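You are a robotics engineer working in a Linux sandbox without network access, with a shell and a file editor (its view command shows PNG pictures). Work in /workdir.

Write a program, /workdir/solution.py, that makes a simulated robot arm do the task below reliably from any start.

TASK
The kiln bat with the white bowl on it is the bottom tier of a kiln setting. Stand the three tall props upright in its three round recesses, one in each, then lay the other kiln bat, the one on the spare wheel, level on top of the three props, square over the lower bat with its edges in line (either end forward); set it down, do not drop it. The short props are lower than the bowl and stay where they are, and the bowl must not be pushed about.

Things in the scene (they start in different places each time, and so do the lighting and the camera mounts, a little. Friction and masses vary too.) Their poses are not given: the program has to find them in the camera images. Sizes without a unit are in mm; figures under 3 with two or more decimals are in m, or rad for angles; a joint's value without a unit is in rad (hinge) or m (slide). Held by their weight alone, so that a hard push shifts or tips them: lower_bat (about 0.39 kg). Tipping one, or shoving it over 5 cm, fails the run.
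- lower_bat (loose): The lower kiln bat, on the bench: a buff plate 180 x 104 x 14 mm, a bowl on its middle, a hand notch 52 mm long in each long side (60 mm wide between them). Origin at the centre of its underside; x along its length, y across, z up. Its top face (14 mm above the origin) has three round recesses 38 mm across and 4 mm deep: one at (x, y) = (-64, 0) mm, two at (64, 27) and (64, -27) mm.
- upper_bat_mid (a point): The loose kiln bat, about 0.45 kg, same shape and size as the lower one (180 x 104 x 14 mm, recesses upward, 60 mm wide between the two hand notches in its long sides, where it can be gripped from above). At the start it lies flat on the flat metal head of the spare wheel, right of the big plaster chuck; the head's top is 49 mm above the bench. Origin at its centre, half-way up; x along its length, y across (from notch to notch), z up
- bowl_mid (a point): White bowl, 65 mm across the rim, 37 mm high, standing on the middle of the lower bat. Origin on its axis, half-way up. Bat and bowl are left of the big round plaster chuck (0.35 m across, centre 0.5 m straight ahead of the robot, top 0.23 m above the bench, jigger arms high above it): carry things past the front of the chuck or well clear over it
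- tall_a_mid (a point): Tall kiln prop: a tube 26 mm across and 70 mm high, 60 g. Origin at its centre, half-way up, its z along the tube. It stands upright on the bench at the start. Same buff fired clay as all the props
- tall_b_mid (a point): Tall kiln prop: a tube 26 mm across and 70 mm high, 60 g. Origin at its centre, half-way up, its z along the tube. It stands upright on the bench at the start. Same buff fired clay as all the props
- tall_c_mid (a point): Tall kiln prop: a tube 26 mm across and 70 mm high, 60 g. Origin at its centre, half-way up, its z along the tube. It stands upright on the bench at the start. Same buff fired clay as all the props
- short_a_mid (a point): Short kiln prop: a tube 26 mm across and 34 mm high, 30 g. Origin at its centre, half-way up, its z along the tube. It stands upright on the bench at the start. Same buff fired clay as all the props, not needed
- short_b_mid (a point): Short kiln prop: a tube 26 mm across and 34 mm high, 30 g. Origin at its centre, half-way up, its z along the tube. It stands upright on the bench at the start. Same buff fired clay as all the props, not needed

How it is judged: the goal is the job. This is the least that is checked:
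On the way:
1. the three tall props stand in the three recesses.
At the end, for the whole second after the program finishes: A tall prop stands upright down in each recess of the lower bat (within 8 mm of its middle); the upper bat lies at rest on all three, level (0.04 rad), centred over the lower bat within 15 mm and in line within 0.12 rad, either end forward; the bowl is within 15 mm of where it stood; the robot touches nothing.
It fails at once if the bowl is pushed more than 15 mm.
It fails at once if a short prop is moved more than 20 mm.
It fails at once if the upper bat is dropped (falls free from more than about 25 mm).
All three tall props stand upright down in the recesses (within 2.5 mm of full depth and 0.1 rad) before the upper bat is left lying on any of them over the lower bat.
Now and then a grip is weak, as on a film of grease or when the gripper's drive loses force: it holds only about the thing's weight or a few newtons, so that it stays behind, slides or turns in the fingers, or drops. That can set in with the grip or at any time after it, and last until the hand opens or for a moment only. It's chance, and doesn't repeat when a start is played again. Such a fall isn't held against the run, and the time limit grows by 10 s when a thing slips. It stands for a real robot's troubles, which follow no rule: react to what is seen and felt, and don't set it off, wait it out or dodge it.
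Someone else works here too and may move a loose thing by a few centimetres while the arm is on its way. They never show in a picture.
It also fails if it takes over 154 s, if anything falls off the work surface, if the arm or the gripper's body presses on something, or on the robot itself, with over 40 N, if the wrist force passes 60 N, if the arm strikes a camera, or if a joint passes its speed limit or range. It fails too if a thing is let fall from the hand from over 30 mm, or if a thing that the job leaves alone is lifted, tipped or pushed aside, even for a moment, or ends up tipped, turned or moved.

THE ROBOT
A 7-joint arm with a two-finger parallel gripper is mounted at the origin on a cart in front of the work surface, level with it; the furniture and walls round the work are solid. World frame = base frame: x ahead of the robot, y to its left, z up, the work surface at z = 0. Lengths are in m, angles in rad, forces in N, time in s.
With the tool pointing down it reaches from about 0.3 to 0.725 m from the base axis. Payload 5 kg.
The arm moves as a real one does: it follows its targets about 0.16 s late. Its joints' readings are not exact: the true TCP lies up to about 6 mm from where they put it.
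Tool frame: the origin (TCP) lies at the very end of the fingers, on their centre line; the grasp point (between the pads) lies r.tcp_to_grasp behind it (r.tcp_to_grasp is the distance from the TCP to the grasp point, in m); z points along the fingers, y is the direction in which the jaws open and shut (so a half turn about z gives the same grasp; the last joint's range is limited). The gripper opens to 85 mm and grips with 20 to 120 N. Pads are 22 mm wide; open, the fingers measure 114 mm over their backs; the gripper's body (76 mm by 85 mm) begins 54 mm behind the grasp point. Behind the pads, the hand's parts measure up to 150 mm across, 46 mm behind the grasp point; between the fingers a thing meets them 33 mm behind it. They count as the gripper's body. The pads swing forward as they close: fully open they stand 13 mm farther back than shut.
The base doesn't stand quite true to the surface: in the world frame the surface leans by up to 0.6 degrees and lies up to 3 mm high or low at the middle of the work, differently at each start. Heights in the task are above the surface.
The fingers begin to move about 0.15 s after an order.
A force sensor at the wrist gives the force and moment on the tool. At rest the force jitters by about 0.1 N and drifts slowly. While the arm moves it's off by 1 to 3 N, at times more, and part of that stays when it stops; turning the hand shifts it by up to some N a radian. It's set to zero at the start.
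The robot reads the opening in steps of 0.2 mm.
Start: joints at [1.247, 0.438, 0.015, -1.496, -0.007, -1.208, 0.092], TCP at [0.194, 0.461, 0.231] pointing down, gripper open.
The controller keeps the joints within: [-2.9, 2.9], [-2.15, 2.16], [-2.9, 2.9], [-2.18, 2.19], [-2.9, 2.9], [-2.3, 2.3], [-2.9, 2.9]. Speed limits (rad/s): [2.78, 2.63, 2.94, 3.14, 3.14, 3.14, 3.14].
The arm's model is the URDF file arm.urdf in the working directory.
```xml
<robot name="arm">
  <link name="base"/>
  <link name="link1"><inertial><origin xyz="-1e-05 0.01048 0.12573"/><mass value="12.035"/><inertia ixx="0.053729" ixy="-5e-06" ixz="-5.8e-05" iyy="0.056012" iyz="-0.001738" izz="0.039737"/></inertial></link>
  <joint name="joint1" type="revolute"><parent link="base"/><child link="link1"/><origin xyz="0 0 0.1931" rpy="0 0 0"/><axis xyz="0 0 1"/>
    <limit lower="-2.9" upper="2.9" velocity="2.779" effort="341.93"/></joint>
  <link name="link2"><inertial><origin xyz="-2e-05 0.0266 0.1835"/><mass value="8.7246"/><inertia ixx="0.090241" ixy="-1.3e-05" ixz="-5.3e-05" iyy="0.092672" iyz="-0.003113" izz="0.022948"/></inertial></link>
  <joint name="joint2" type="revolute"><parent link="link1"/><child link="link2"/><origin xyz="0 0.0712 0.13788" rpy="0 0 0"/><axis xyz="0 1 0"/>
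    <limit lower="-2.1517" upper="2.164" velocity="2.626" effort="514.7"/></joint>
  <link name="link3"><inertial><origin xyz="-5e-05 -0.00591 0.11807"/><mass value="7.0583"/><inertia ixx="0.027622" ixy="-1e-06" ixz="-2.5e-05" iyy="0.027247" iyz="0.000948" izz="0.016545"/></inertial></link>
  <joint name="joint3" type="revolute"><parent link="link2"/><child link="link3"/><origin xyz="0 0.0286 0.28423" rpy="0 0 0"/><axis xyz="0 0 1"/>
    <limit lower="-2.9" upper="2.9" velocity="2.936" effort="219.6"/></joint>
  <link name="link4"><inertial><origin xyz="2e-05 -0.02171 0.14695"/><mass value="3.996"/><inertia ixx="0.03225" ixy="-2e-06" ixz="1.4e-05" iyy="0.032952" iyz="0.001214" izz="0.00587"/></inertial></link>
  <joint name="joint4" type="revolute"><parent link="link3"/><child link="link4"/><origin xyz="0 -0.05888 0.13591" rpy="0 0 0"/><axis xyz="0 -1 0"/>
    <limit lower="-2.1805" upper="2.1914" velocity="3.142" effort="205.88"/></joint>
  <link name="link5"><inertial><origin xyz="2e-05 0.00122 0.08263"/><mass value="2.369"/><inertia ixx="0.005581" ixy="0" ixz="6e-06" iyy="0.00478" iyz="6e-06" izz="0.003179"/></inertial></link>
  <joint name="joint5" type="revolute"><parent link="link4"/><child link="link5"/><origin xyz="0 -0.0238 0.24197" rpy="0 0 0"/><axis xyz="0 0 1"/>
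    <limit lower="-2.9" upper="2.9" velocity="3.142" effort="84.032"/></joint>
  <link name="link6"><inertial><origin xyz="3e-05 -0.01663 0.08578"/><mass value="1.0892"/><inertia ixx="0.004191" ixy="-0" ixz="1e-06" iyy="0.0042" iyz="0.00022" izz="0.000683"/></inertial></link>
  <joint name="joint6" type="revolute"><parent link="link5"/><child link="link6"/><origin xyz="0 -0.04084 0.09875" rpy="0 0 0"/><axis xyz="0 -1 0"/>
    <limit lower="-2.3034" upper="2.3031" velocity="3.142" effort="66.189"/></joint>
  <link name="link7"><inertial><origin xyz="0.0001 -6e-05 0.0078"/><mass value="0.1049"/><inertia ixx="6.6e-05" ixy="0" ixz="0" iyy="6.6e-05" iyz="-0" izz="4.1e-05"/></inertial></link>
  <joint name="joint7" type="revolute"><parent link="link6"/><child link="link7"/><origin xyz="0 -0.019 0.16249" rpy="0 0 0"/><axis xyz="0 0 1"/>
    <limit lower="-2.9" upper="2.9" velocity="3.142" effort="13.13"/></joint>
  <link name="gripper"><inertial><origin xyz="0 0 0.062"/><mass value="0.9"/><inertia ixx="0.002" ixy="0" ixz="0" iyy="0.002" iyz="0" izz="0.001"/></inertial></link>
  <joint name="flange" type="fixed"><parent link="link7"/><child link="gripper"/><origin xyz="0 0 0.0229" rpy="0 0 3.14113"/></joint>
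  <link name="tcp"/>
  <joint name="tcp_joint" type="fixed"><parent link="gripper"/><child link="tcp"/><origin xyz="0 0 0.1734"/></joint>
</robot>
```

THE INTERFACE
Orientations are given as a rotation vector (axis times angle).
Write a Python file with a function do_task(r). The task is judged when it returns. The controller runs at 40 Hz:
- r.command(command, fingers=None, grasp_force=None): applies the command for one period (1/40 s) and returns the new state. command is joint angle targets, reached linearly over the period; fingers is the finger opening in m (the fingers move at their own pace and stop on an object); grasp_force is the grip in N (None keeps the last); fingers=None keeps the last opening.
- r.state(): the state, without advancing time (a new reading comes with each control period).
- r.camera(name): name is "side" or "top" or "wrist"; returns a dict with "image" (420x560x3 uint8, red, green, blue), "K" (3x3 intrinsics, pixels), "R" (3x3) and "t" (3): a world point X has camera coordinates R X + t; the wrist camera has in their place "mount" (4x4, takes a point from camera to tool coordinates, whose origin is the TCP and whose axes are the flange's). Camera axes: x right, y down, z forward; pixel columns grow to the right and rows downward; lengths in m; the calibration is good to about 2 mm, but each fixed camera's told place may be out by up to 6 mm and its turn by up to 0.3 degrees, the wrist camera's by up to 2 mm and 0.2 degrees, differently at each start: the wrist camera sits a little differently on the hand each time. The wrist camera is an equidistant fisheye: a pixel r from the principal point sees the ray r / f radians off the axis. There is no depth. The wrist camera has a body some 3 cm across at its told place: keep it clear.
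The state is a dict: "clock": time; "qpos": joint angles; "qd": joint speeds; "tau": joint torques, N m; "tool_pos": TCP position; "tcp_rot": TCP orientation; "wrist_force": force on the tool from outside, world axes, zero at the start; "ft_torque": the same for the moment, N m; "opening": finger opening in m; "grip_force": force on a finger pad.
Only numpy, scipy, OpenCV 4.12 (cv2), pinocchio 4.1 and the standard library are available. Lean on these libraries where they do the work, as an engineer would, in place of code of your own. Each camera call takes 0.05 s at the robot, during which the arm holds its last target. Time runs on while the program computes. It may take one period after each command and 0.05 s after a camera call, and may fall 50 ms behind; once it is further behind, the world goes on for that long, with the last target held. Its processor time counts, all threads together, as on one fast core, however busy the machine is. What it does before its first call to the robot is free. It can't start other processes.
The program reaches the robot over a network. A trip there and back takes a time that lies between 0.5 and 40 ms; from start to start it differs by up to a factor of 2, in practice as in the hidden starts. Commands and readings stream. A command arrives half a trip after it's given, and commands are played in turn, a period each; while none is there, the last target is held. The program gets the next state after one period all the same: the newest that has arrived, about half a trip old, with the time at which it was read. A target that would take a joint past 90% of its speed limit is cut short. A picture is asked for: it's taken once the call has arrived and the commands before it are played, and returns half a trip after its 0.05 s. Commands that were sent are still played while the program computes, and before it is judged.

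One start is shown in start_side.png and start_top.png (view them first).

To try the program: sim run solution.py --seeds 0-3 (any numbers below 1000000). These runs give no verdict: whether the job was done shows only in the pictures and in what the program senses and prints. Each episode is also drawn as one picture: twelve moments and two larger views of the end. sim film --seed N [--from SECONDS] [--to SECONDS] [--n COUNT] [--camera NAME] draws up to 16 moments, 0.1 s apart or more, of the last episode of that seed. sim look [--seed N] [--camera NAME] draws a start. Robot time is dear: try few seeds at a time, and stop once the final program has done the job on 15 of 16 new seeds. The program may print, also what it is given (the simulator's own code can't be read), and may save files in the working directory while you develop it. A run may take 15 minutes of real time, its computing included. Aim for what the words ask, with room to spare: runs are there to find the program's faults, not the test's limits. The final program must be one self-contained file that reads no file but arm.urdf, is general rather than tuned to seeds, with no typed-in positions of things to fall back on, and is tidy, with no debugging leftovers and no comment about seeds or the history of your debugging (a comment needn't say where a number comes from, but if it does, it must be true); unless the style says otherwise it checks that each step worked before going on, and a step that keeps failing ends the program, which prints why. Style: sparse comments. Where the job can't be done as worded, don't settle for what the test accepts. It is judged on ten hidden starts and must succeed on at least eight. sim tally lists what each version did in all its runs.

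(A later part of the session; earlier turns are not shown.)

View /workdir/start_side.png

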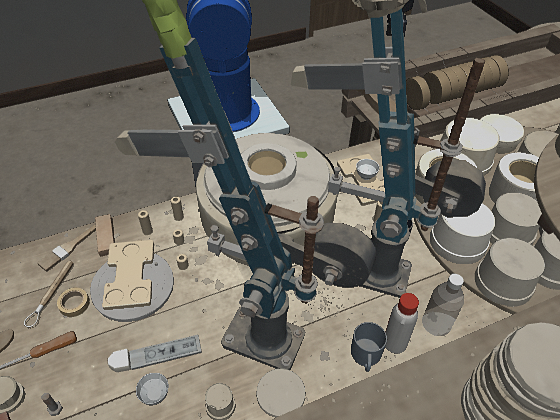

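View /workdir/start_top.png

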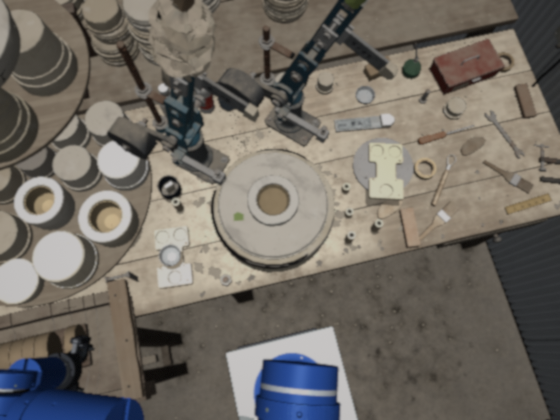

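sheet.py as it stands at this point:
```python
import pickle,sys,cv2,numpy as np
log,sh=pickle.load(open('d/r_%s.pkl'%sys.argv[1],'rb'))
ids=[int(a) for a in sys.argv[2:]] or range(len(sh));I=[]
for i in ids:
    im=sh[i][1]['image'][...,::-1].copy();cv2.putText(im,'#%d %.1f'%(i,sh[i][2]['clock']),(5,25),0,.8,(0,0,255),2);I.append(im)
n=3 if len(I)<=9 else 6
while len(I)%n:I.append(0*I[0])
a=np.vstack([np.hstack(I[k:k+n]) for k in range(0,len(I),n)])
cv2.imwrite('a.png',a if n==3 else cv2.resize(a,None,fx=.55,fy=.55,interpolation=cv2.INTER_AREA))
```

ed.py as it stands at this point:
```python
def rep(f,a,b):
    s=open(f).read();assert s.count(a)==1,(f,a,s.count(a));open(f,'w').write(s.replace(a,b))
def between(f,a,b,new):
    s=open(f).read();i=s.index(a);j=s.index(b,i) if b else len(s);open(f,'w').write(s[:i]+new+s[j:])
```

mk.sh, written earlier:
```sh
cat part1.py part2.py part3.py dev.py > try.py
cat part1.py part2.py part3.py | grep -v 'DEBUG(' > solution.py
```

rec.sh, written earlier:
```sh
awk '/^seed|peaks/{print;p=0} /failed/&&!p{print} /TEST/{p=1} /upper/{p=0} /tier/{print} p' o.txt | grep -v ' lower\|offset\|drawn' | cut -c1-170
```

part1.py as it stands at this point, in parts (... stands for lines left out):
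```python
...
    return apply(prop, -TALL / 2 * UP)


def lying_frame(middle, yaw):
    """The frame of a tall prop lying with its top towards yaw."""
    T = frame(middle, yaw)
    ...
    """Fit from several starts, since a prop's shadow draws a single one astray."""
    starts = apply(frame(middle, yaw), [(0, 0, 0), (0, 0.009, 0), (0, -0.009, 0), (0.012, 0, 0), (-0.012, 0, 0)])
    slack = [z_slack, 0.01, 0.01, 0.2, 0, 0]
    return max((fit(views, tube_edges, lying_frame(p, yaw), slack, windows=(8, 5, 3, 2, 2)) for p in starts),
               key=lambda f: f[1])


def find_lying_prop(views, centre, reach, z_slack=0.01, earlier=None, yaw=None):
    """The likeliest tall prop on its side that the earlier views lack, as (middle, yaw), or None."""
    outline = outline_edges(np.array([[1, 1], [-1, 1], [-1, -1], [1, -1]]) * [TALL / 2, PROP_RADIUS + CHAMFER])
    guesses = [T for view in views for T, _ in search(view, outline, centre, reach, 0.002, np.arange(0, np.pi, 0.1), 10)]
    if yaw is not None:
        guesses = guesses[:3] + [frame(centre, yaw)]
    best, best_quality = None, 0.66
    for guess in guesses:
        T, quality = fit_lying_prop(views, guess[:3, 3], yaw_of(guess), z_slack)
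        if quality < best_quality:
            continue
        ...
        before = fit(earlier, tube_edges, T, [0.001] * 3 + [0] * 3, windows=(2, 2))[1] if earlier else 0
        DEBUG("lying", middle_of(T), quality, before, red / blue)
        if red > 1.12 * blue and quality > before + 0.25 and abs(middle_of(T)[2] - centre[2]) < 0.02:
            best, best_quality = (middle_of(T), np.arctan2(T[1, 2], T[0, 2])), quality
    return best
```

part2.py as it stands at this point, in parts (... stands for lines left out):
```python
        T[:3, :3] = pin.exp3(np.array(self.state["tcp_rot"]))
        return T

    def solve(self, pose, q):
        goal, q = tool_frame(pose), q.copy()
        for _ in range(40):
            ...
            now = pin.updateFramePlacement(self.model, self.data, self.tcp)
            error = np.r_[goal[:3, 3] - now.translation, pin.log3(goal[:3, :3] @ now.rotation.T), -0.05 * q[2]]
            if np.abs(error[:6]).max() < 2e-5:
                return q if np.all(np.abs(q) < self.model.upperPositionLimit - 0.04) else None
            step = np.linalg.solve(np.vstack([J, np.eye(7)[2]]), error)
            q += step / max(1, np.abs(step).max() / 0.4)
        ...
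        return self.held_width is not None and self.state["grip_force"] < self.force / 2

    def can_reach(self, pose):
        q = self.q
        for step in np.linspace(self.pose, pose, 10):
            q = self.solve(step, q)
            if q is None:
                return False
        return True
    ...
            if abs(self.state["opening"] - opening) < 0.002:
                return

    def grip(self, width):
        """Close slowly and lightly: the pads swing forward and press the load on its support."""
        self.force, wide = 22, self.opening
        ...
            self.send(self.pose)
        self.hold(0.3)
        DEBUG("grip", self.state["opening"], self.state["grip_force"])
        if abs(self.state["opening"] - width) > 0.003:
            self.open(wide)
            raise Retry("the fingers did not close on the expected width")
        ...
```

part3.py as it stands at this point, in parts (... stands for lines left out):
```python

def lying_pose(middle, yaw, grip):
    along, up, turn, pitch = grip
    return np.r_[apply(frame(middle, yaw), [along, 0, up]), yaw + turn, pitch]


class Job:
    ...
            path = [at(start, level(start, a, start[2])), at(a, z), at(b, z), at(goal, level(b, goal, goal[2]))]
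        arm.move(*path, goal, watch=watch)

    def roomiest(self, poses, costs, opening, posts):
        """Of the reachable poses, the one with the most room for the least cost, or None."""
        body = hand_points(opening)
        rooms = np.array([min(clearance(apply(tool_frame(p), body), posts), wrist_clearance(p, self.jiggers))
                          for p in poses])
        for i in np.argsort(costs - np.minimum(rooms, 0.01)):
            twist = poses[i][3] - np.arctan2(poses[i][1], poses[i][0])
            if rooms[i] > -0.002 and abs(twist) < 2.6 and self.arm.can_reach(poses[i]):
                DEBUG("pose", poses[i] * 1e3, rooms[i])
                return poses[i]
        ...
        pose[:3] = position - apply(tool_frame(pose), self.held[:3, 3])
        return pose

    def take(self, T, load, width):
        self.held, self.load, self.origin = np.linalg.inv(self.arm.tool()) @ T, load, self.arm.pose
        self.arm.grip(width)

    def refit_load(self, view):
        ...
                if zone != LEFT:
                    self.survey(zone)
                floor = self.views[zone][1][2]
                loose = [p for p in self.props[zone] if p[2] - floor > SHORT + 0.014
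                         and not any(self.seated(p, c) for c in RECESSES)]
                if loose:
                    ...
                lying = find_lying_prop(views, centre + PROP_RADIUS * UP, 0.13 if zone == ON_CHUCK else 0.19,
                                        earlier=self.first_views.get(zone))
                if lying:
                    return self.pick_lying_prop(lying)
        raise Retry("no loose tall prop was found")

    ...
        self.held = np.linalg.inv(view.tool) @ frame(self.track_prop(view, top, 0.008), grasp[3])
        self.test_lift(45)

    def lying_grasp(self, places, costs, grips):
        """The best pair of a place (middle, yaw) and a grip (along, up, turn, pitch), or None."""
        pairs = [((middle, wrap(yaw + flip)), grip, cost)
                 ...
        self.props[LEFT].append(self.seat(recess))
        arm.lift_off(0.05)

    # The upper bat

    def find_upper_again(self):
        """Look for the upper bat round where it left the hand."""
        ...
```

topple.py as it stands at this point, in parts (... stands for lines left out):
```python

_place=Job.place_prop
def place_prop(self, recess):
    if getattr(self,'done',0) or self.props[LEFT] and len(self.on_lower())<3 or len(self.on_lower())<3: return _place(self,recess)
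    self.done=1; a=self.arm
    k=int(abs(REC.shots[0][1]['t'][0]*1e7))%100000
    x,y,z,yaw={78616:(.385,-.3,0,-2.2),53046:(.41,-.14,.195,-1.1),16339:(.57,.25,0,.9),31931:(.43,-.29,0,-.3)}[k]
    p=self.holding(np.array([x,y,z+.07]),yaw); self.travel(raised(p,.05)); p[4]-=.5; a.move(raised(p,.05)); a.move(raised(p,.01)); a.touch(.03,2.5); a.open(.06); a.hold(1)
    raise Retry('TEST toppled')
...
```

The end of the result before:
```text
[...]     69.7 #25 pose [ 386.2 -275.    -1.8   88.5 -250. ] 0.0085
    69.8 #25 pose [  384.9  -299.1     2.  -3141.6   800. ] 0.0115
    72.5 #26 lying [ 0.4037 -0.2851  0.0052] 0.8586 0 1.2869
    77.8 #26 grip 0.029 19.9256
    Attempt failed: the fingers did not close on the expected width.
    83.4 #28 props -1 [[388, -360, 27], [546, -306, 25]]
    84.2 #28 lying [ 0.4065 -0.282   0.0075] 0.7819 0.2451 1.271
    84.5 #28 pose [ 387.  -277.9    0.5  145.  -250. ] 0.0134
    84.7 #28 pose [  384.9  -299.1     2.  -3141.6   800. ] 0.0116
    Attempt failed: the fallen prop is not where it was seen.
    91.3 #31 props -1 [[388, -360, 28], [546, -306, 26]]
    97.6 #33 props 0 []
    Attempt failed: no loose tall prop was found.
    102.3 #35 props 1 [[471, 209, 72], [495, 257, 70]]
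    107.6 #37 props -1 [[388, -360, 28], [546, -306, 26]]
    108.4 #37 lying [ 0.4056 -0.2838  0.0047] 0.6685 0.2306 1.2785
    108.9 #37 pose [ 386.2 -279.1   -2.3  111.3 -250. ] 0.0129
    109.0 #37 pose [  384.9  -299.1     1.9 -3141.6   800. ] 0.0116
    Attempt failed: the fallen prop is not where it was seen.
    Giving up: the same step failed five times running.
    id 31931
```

```bash
cd /workdir; python3 sheet.py 78616 27 39 40; cp a.png c1.png; python3 sheet.py 31931 26 29 38; python3 -c "
import cv2,numpy as np;cv2.imwrite('a.png',np.vstack([cv2.imread(f) for f in('c1.png','a.png')]))"; python3 - <<'E'
import pickle,numpy as np
log,_=pickle.load(open('d/r_16339.pkl','rb'))
for k,s in log[::2]:
    if 79<s['clock']<105 and np.linalg.norm(s['wrist_force'])>3:print(s['clock'],s['tool_pos'].round(4),s['wrist_force'].round(1))
E
awk '/^seed 9:/,/^seed 10/' o.txt | grep -B4 -A12 -m1 weak | cut -c1-130
```

View /workdir/a.png

```text
82.525 [5.850e-01 2.161e-01 3.000e-04] [-2.3 -1.4 18.9]
82.575 [ 0.5851  0.2161 -0.    ] [-5.9 -3.8 38.5]
82.625 [ 0.5851  0.2161 -0.    ] [-5.7 -3.9 38.8]
82.675 [ 0.5851  0.2161 -0.    ] [-5.9 -4.1 38.5]
82.725 [ 0.5851  0.2161 -0.    ] [-5.8 -4.  38.7]
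82.775 [ 0.5851  0.2161 -0.    ] [-5.4 -4.3 38.6]
82.825 [ 0.5851  0.2161 -0.    ] [-5.7 -4.1 38.7]
82.875 [ 0.5851  0.2161 -0.    ] [-5.6 -4.1 38.6]
82.925 [ 0.5851  0.2161 -0.    ] [-5.6 -4.1 38.6]
82.975 [ 0.5851  0.2161 -0.    ] [-5.8 -3.8 38.6]
83.025 [5.851e-01 2.161e-01 1.000e-04] [-5.5 -3.9 30. ]
83.075 [5.851e-01 2.162e-01 3.000e-04] [-5.9 -4.4 14.9]
83.125 [0.5851 0.2162 0.0007] [-0.9 -2.7  3.3]
102.4917 [5.856e-01 2.145e-01 3.000e-04] [-1.9 -5.6 19.4]
102.5417 [5.856e-01 2.145e-01 1.000e-04] [-3.  -7.8 28.8]
102.5917 [5.856e-01 2.145e-01 1.000e-04] [-3.1 -8.1 28. ]
102.6417 [5.856e-01 2.145e-01 1.000e-04] [-3.  -7.9 28. ]
102.6917 [5.856e-01 2.145e-01 1.000e-04] [-3.1 -8.1 28.1]
102.7417 [5.856e-01 2.145e-01 1.000e-04] [-2.9 -7.9 28. ]
102.7917 [5.856e-01 2.145e-01 1.000e-04] [-3.3 -8.  28.1]
102.8417 [5.856e-01 2.145e-01 1.000e-04] [-3.1 -8.1 28.2]
102.8917 [5.856e-01 2.145e-01 1.000e-04] [-2.8 -8.  27.9]
102.9417 [5.856e-01 2.145e-01 1.000e-04] [-3.1 -7.8 28.1]
102.9917 [5.856e-01 2.145e-01 1.000e-04] [-3.  -8.1 27.7]
103.0417 [5.857e-01 2.146e-01 3.000e-04] [-3.4 -7.7 16.6]
103.0917 [0.5858 0.2147 0.0007] [-1.4 -2.6  3.7]
    6.1 #3 pose [582.6 200.2  34.8   0.    0. ] 0.0176
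    7.5 #4 prop [ 0.6176  0.1768 -0.    ] 0.8871
    9.7 #4 grip 0.0258 5.3078
    10.1 #5 prop [-1.2 -0.7  0. ] 0.6467
    Attempt failed: the grip is weak.
    15.0 #6 offset [0.7 0.  0.8]
    18.2 #8 props 1 [[584, 201, 67]]
    18.3 #8 lower [0.4541 0.2561 0.0086] 0.3541 0.9185
    18.3 #8 on lower []
    18.4 #8 pose [583.8 200.8  36.6   0.    0. ] 0.0169
    20.4 #9 prop [-0.2 -0.9 -0. ] 0.8407
    22.7 #9 grip 0.0253 21.3622
    23.1 #10 prop [-0.276  -0.5938  0.    ] 0.8362
    24.1 #11 inhand [ 0.0392 -0.0484  0.     -0.      0.     -0.    ] 0.7461 44.4767
    24.1 #11 pose [504.7 304.6  44.7 354.1  -0.2] 0.0168
    26.1 #12 inhand [-0.3056  0.0792  0.     -0.     -0.     -0.    ] 0.7202 44.5831
    26.2 #12 lower [ 0.4 -1.3 -0. ] 0.8879 0.889
```

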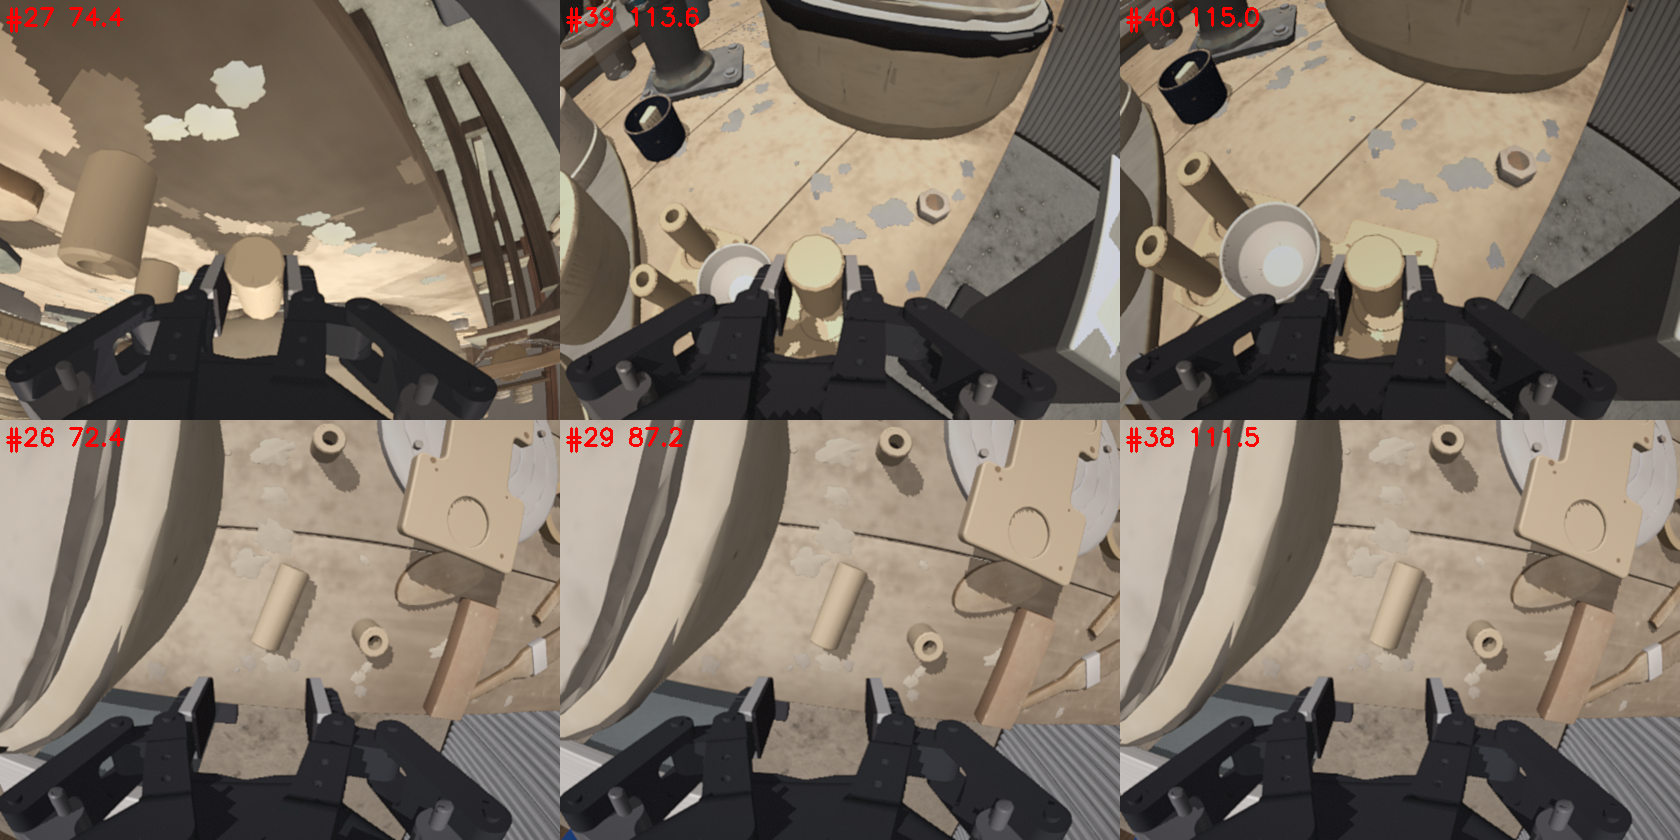

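```bash
cd /workdir; python3 - <<'E'
from ed import *
rep('part1.py','z_slack=0.01, earlier=None, yaw=None','earlier')
rep('part1.py','''    if yaw is not None:
        guesses = guesses[:3] + [frame(centre, yaw)]
''','')
rep('part1.py','yaw_of(guess), z_slack)','yaw_of(guess), 0.01)')
rep('part1.py','None, 0.66','None, 0.6')
rep('part1.py','''    return max((fit(views, tube_edges, lying_frame(p, yaw), slack, windows=(8, 5, 3, 2, 2)) for p in starts),
               key=lambda f: f[1])''','''    fits = [fit(views, tube_edges, lying_frame(p, yaw), slack, windows=(6, 4, 3, 2, 2)) for p in starts]
    return max(fits, key=lambda f: f[1])''')
rep('part1.py','np.arctan2(T[1, 2], T[0, 2])), quality','heading_of(T)), quality')
rep('part1.py','def lying_frame','''def heading_of(prop):
    return np.arctan2(prop[1, 2], prop[0, 2])


def lying_frame''')
rep('part2.py','''        for step in np.linspace(self.pose, pose, 10):''','''        for step in [*np.linspace(self.pose, pose, 10), *np.linspace(pose, raised(pose, 0.16), 5)]:''')
rep('part2.py','''        q = self.q
        for step''','''        """Whether the hand can get to pose and rise from it, with a margin at the joint limits."""
        q = self.q
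        for step''')
rep('part2.py','''            q = self.solve(step, q)
''','''            q = self.solve(step, q, margin=0.07)
''')
rep('part2.py','def solve(self, pose, q):','def solve(self, pose, q, margin=0.03):')
rep('part2.py','upperPositionLimit - 0.04','upperPositionLimit - margin')
between('part3.py','    def roomiest','        for i in np.argsort','''    def rooms(self, poses, opening, posts):
        body = hand_points(opening)
        return np.array([min(clearance(apply(tool_frame(p), body), posts), wrist_clearance(p, self.jiggers))
                         if abs(p[3] - np.arctan2(p[1], p[0])) < 2.6 else -1 for p in poses])

    def roomiest(self, poses, costs, opening, posts):
        """Of the reachable poses, the one with the most room for the least cost, or None."""
        rooms = self.rooms(poses, opening, posts)
''')
rep('part3.py','''            twist = poses[i][3] - np.arctan2(poses[i][1], poses[i][0])
''','')
rep('part3.py',' and abs(twist) < 2.6','')
between('part3.py','    def lying_grasp','    def place_prop','')
rep('part3.py','pick_lying_prop(lying)','pick_lying_prop(*lying)')
rep('part3.py','    # The upper bat\n','''    # A fallen prop

    def resting(self, point):
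        """The middle of a prop lying at point: at bench level, unless it is clearly higher."""
        floor = self.lower[2, 3] - BAT_THICKNESS
        if point[1] < self.chuck[1] and self.props[RIGHT]:
            floor = np.mean([p[2] - (TALL if is_tall(p[2]) else SHORT) for p in self.props[RIGHT]])
        z = floor + PROP_RADIUS
        return np.r_[point[:2], z if point[2] < z + 0.007 else point[2] + 0.002]

    def lying_grasp(self, places, grips):
        """The best pair of a place (middle, yaw) and a grip, or None."""
        pairs = [(place, grip) for place in places for grip in grips]
        poses = [lying_pose(*place, grip) for place, grip in pairs]
        costs = [np.abs(grip) @ [0.2, 0, 0.01, 0.01] for _, grip in pairs]
        posts = [post for post in self.posts() if post[3] > places[0][0][2] - 0.003]
        best = self.roomiest(poses, costs, PROP_OPENING, posts)
        return next((pair for pair, pose in zip(pairs, poses) if pose is best), None)

    def hover_over_lying_prop(self, place, grip):
        """Locate the prop from above and bring the hand over it; returns its place."""
        middle, yaw = place
        self.arm.opening = PROP_OPENING
        lookout = self.leaning(apply(frame(middle, yaw), [-0.02, 0, 0.08]), wrap(yaw + grip[2]))
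        body = apply(tool_frame(lookout), hand_points(PROP_OPENING))
        self.travel(raised(lookout, max(0, headroom(body, self.posts() + [BENCH], 0.015))))
        T, quality = fit_lying_prop([self.arm.look()], middle, yaw, 0)
        DEBUG("close lying", (middle_of(T) - middle) * 1e3, quality)
        if quality < 0.45:
            raise Retry("the fallen prop is not where it was seen")
        place = middle_of(T), heading_of(T)
        self.travel(raised(self.unwound(lying_pose(*place, grip)), 0.03))
        return place

    def unwound(self, pose):
        yaw = self.arm.pose[3]
        return np.r_[pose[:3], yaw + wrap(pose[3] - yaw), pose[4]]

    def grip_lying_prop(self, place, grip):
        grasp = self.unwound(lying_pose(*place, grip))
        self.arm.hold(0.2)
        self.arm.move(grasp, speed=0.04, bump=6)
        self.arm.settle()
        self.take(lying_frame(place[0], grasp[3]), PROP_BODY, 2 * PROP_RADIUS, tolerance=0.008)

    def move_into_the_open(self, middle, yaw):
        """Lay the prop where the hand can slant over the end that is now towards yaw."""
        start = self.lying_grasp([(middle, yaw), (middle, yaw + np.pi)], UPRIGHT_GRIPS)
        if not start:
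            raise Retry("there is no room to pick up the fallen prop")
        (_, facing), (along, up, _, pitch) = start
        posts = self.posts()
        spots = [self.resting(np.r_[self.chuck[:2] + [x, y], 0])
                 for x in np.arange(-0.12, 0.1, 0.015) for y in np.arange(-0.34, 0.42, 0.015)]
        places = [(spot, heading) for spot in spots if clearance(spot[None] - UP, posts) > 0.042
                  for heading in np.arange(-3, 3.1, 0.3)]
        places.sort(key=lambda place: gap(place[0], middle))

        def release(place):
            return lying_pose(place[0], place[1] + facing - yaw, (along, up, 0, pitch))

        rooms = self.rooms([release(place) for place in places], PROP_OPENING, posts)
        places = [place for place, room in zip(places, rooms) if room > 0.008]
        goal = places and self.lying_grasp(places, [SLANTED_GRIP])
        if not goal:
            raise Retry("there is no open spot for the fallen prop")
        self.grip_lying_prop(self.hover_over_lying_prop(*start), start[1])
        self.arm.lift_off(0.01)
        self.put_down(raised(release(goal[0]), -0.012))
        self.arm.lift_off(0.04)
        return goal[0]

    def pick_lying_prop(self, middle, yaw):
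        """Grip the prop's open end at a slant, so that the opposite slant holds it upright."""
        middle, ends = self.resting(middle), [0, np.pi]
        for _ in range(4):
            choice = self.lying_grasp([(middle, yaw + end) for end in ends], [SLANTED_GRIP])
            if not choice:
                middle, yaw = self.move_into_the_open(middle, yaw)
                continue
            middle, yaw = self.hover_over_lying_prop(*choice)
            if len(ends) == 1 or shows_bore(self.arm.look(), lying_frame(middle, yaw)):
                break
            yaw, ends = yaw + np.pi, [0]
        else:
            raise Retry("the fallen prop's open end is out of reach")
        self.grip_lying_prop((middle, yaw), SLANTED_GRIP)
        view = self.arm.look()
        T, _ = fit([view], tube_edges, view.tool @ self.held, [0.004] * 3 + [0] * 3, windows=(14, 10, 8, 5, 3, 2, 2))
        DEBUG("slanted", pin.log6(np.linalg.inv(view.tool @ self.held) @ T).vector * 1e3, _)
        self.held = np.linalg.inv(view.tool) @ T
        self.refit_load(view)
        self.test_lift(45)

    # The upper bat
''')
rep('part3.py','np.argsort(costs - np.minimum(rooms, 0.01))','np.argsort(costs - np.minimum(rooms, 0.01), kind="stable")')
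rep('part3.py','yaw + turn, pitch]\n','wrap(yaw + turn), pitch]\n\n\ndef is_tall(height):\n    return height > SHORT + 0.014\n')
rep('part3.py','p[2] - floor > SHORT + 0.014','is_tall(p[2] - floor)')
rep('part3.py','def take(self, T, load, width):','def take(self, T, load, width, tolerance=0.003):')
rep('part3.py','self.arm.grip(width)','self.arm.grip(width, tolerance)')
rep('part2.py','def grip(self, width):','def grip(self, width, tolerance):')
rep('part2.py','width) > 0.003','width) > tolerance')
rep('part1.py','def find_lying_prop','''def shows_bore(view, prop):
    T, _ = fit([view], tube_edges, prop, [0.004] * 3 + [0] * 3, windows=(12, 8, 5, 3, 2, 2))
    _, quality = fit([view], circle_edges(0, BORE_RADIUS, 60), T, [0.002] * 3 + [0] * 3)
    DEBUG("bore", quality)
    return quality > 0.5


def find_lying_prop''')
rep('topple.py','53046:(.41,-.14,.195,-1.1)','53046:(.375,-.28,0,.7)')
E
sh mk.sh; cat try.py topple.py > try2.py; sim run try2.py --seeds 8-11 > o.txt; sh rec.sh
```

```text
seed 8: ran (148.08 s, 7.25 s of it while the program computed)
  peaks (forces smoothed over 0.04 s; joint_speed as a share of its limit): {'wrist_N': 30.36, 'joint_speed': 0.68}; upsets: ['tall_a was moved 16 mm at 26.6 s']
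    Attempt failed: TEST toppled.
    Attempt failed: TEST toppled.
    65.4 #25 props -1 [[385, -367, 31], [459, -301, 29]]
    65.7 #25 lying [ 0.4007 -0.2748  0.0125] 0.7785 0.2427 1.3938
    66.5 #25 pose [  393.7  -284.6     7.1 -2191.1   800. ] 0.0049
    67.9 #26 close lying [ 0.6773  0.1263 -0.    ] 0.9149
    70.3 #27 bore 0.103
    70.3 #27 pose [  401.3  -274.7     2.1 -2184.8     0. ] 0.0101
    70.7 #27 pose [  364.5  -286.5     7.1 -3000.    800. ] 0.0305
    73.0 #28 close lying [ 0.2555  0.1408 -0.    ] 0.915
    76.8 #28 grip 0.0251 21.7149
    84.4 #28 pose [  364.5  -286.5     7.1 -3000.    800. ] 0.0305
    88.2 #29 close lying [ 1.  -0.1  0. ] 0.8321
    93.1 #29 grip 0.0251 23.0436
    93.5 #30 slanted [-3.5  0.6  3.4 -0.   0.   0. ] 0.353
    93.5 #30 inhand [-0.6933  0.0531 -0.     -0.      0.      0.    ] 0.4678 23.3027
    93.7 #30 REFIT [-0.3 -0.  -2.6 -0.   5.4 -0. ] 0.5265
    94.7 #31 inhand [-0.6762  0.2116 -0.     -0.     -0.      0.    ] 0.5798 46.1606
    Attempt failed: there is no room for the hand at the recess.
    102.1 #33 props -1 [[385, -367, 32], [459, -301, 31]]
    102.4 #33 lying [ 0.3796 -0.2849  0.0111] 0.6889 0.2406 1.3214
    103.2 #33 pose [  367.7  -286.8     8.6 -2987.1   800. ] 0.027
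    105.2 #34 close lying [-0.4 -1.4  0. ] 0.8805
    107.8 #35 bore 0.9951
    110.5 #35 grip 0.0251 23.186
    110.9 #36 slanted [-2.1  0.5 -3.1 -0.  -0.  -0. ] 0.7727
    110.9 #36 inhand [-0.058   0.1374 -0.     -0.      0.      0.    ] 0.7529 23.5129
    112.1 #37 inhand [-0.0918  0.0034 -0.      0.      0.      0.    ] 0.8898 46.1148
    Attempt failed: there is no room for the hand at the recess.
    119.5 #39 props -1 [[385, -367, 32], [459, -301, 30]]
    119.8 #39 lying [ 0.3806 -0.2863  0.0108] 0.7177 0.2247 1.3321
    120.6 #39 pose [  368.7  -288.3     8.1 -2975.4   800. ] 0.025
    122.6 #40 close lying [-0.1 -1.4  0. ] 0.8134
    125.2 #41 bore 0.929
    127.9 #41 grip 0.0251 23.0074
    128.3 #42 slanted [-2.7  0.6 -2.6 -0.  -0.  -0. ] 0.7827
    128.3 #42 inhand [-0.0865  0.0407 -0.     -0.      0.      0.    ] 0.8635 23.6007
    129.3 #43 inhand [-0.0244  0.0224 -0.     -0.      0.      0.    ] 0.7817 46.1242
    Attempt failed: there is no room for the hand at the recess.
    136.7 #45 props -1 [[385, -367, 32], [459, -301, 30]]
    137.0 #45 lying [ 0.3819 -0.2881  0.0115] 0.7176 0.2138 1.3289
    137.8 #45 pose [  370.1  -290.3     8.2 -2955.7   800. ] 0.0233
    139.8 #46 close lying [ 0.8 -1.   0. ] 0.8475
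    142.4 #47 bore 0.9452
    145.2 #47 grip 0.0251 23.3225
    145.6 #48 slanted [-2.7  0.6 -1.6 -0.  -0.  -0. ] 0.7703
    145.6 #48 inhand [-0.0437  0.0868 -0.     -0.      0.      0.    ] 0.7714 23.8111
    146.6 #49 inhand [-0.095  -0.0315 -0.     -0.      0.      0.    ] 0.8562 46.1924
    Attempt failed: there is no room for the hand at the recess.
    Giving up: the same step failed five times running.
    id 78616
seed 9: ran (121.52 s, 4.39 s of it while the program computed)
  peaks (forces smoothed over 0.04 s; joint_speed as a share of its limit): {'wrist_N': 19.86, 'joint_speed': 0.69}; upsets: ['tall_a was moved 22 mm at 4.8 s']
    Attempt failed: the grip is weak.
    Attempt failed: TEST toppled.
    Attempt failed: TEST toppled.
    81.7 #31 props -1 [[547, -309, 30], [396, -358, 31]]
    82.0 #31 lying [ 0.3547 -0.2945  0.0107] 0.7518 0.2481 1.2898
    82.8 #31 pose [  345.4  -302.2     7.4 -2454.7   800. ] 0.023
    84.4 #32 close lying [0.7 1.4 0. ] 0.7996
    86.3 #33 bore 0.2975
    86.3 #33 pose [ 355.4 -293.1    2.4  672.6    0. ] 0.0151
    86.5 #33 pose [  372.9  -297.7     7.4 -3000.    800. ] 0.0146
    90.1 #34 close lying [-0.2 -1.3  0. ] 0.6812
    93.4 #34 grip 0.0251 21.3219
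    101.5 #34 pose [  372.9  -297.7     7.4 -3000.    800. ] 0.0146
    102.7 #35 close lying [0.2 1.3 0. ] 0.9292
    107.4 #35 grip 0.0251 23.0384
    107.8 #36 slanted [-3.7 -0.7  6.1 -0.   0.   0. ] 0.4981
    107.8 #36 inhand [-0.4827 -0.1003 -0.      0.      0.     -0.    ] 0.3299 23.4887
    108.0 #36 REFIT [-0.4 -0.   0.9 -0.  -3.9  0. ] 0.5425
    109.0 #37 inhand [-0.0467 -0.0253 -0.     -0.     -0.     -0.    ] 0.3222 46.1996
    109.2 #37 REFIT [ 0.1  0.1 -1.1 -0.  -2.7  0. ] 0.5177
    109.2 #37 pose [ 398.8  230.7   44.8 -745.4 -764.8] 0.0011
    113.4 #38 inhand [-0.413   0.3286 -0.      0.      0.     -0.    ] 0.2892 46.378
    113.6 #38 REFIT [  0.2   0.1  -2.1  -0.  -10.1   0. ] 0.5593
    114.9 #39 inhand [-1.2  0.  -0.   0.   0.  -0. ] 0.4343 46.3901
    115.0 #39 REFIT [ 0.5 -0.  -3.6 -0.   2.2  0. ] 0.6542
    116.4 #39 touch [ 0.7 -1.1  6.3] [-3.3 -0.2 14.9]
    Attempt failed: a pose is out of reach.
    Attempt failed: a pose is out of reach.
    Attempt failed: a pose is out of reach.
    Attempt failed: a pose is out of reach.
    Attempt failed: a pose is out of reach.
    Giving up: the same step failed five times running.
    id 53046
seed 10: ran (147.44 s, 6.43 s of it while the program computed)
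  peaks (forces smoothed over 0.04 s; joint_speed as a share of its limit): {'wrist_N': 47.23, 'joint_speed': 0.66}
    Attempt failed: TEST toppled.
    Attempt failed: TEST toppled.
    67.2 #25 props 1 [[508, 202, 77], [522, 258, 76]]
    72.5 #27 props -1 [[459, -298, 28], [541, -299, 28]]
    73.8 #27 lying [0.5962 0.2115 0.0032] 0.8417 0.2053 1.2902
    74.6 #27 pose [ 596.2  211.5    3.9  825.9 -250. ] 0.0114
    74.8 #27 pose [  363.1  -298.9     4.8 -3000.    800. ] 0.0624
    78.6 #28 close lying [-0.7  1.7  0. ] 0.9288
    82.6 #28 grip 0.0253 17.3325
    91.4 #28 pose [  363.1  -298.9     4.8 -3000.    800. ] 0.0624
    92.8 #29 close lying [-0.3466  0.3538 -0.    ] 0.8215
    95.2 #30 bore 0.3177
    95.2 #30 pose [ 374.7 -296.9   -0.2  135.2    0. ] 0.0241
    95.5 #30 pose [  363.1  -298.9     4.8 -3000.    800. ] 0.0624
    99.1 #31 close lying [-0.3  1.9  0. ] 0.643
    102.2 #31 grip 0.0354 22.0527
    Attempt failed: the fingers did not close on the expected width.
    107.5 #33 props -1 [[459, -298, 30], [540, -300, 31]]
    107.7 #33 lying [ 0.3732 -0.2961  0.0092] 0.6675 0.1935 1.3338
    108.2 #33 lying [ 0.3729 -0.2963  0.0098] 0.699 0.2061 1.3335
    108.6 #33 pose [  361.   -298.      7.5 -3000.8   800. ] 0.0641
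    110.6 #34 close lying [-0.2246 -0.5982  0.    ] 0.7004
    113.1 #35 bore 0.2394
    113.1 #35 pose [ 372.7 -296.9    2.5  133.1    0. ] 0.0252
    113.3 #35 pose [  363.1  -298.9     7.5 -3000.    800. ] 0.0637
    116.9 #36 close lying [-2.3  1.4  0. ] 0.8813
    120.1 #36 grip 0.0251 21.7024
    128.0 #36 pose [  363.1  -298.9     7.5 -3000.    800. ] 0.0637
    129.2 #37 close lying [-0.1 -1.1  0. ] 0.6995
    133.9 #37 grip 0.0251 22.66
    134.3 #38 slanted [-4.2  0.2  4.   0.   0.  -0. ] 0.4369
    134.3 #38 inhand [-0.5068  0.266  -0.      0.     -0.      0.    ] 0.3405 23.3385
    134.5 #38 REFIT [-0.3  0.6 -2.3  0.  -3.3  0. ] 0.5402
    135.5 #39 inhand [-0.6617  0.4228  0.      0.     -0.     -0.    ] 0.6238 46.1571
    135.5 #39 pose [ 399.8  268.4   53.6 -539.8 -768.1] 0.0007
    139.7 #40 inhand [-0.5444  0.1257 -0.     -0.      0.      0.    ] 0.9101 46.3199
    141.1 #41 inhand [ 0.0491 -0.0282 -0.      0.      0.     -0.    ] 0.8043 46.331
    142.2 #41 touch [-0.3 -0.5  8.2] [ 0.6 -2.1 23.9]
    Attempt failed: a pose is out of reach.
    Attempt failed: a pose is out of reach.
    Attempt failed: a pose is out of reach.
    Attempt failed: a pose is out of reach.
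    Attempt failed: a pose is out of reach.
    Giving up: the same step failed five times running.
    id 16339
seed 11: ran (126.81 s, 15.96 s of it while the program computed)
  peaks (forces smoothed over 0.04 s; joint_speed as a share of its limit): {'wrist_N': 18.17, 'joint_speed': 0.67}
    Attempt failed: TEST toppled.
    Attempt failed: TEST toppled.
    69.2 #25 props -1 [[388, -360, 28], [546, -306, 26]]
    69.6 #25 lying [ 0.3954 -0.4643  0.0068] 0.6169 0.5839 1.3665
    69.6 #25 lying [ 0.4235 -0.4171  0.0029] 0.6553 0.6175 1.3014
    70.2 #25 lying [ 0.4239 -0.4173  0.0029] 0.6383 0.6513 1.3011
    70.3 #25 lying [ 0.3955 -0.4646  0.0063] 0.6048 0.5697 1.366
    75.4 #27 props 0 []
    Attempt failed: no loose tall prop was found.
    80.1 #29 props 1 [[469, 210, 72], [495, 257, 70]]
    85.4 #31 props -1 [[388, -360, 28], [546, -306, 25]]
    85.8 #31 lying [ 0.4233 -0.4169  0.0035] 0.625 0.6161 1.3022
    86.4 #31 lying [ 0.4239 -0.4172  0.0031] 0.63 0.6178 1.301
    91.7 #33 props 0 []
    Attempt failed: no loose tall prop was found.
    96.5 #35 props 1 [[469, 210, 72], [495, 257, 70]]
    101.8 #37 props -1 [[388, -360, 28], [546, -306, 25]]
    102.1 #37 lying [ 0.3955 -0.4642  0.0067] 0.6039 0.576 1.3656
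    102.2 #37 lying [ 0.4235 -0.417   0.0033] 0.6042 0.5952 1.3024
    102.8 #37 lying [ 0.4239 -0.4173  0.0031] 0.6317 0.6507 1.302
    102.8 #37 lying [ 0.3955 -0.4644  0.0066] 0.6033 0.5672 1.3651
    108.0 #39 props 0 []
    Attempt failed: no loose tall prop was found.
    112.8 #41 props 1 [[469, 210, 72], [495, 257, 71]]
    118.1 #43 props -1 [[388, -360, 27], [546, -306, 25]]
    118.5 #43 lying [ 0.3955 -0.4642  0.0066] 0.6075 0.578 1.3652
    118.5 #43 lying [ 0.4234 -0.4169  0.0033] 0.6594 0.6185 1.3011
    119.0 #43 lying [ 0.4238 -0.4172  0.0028] 0.6437 0.6184 1.3012
    124.3 #45 props 0 []
    Attempt failed: no loose tall prop was found.
    Giving up: the same step failed five times running.
    id 31931
```

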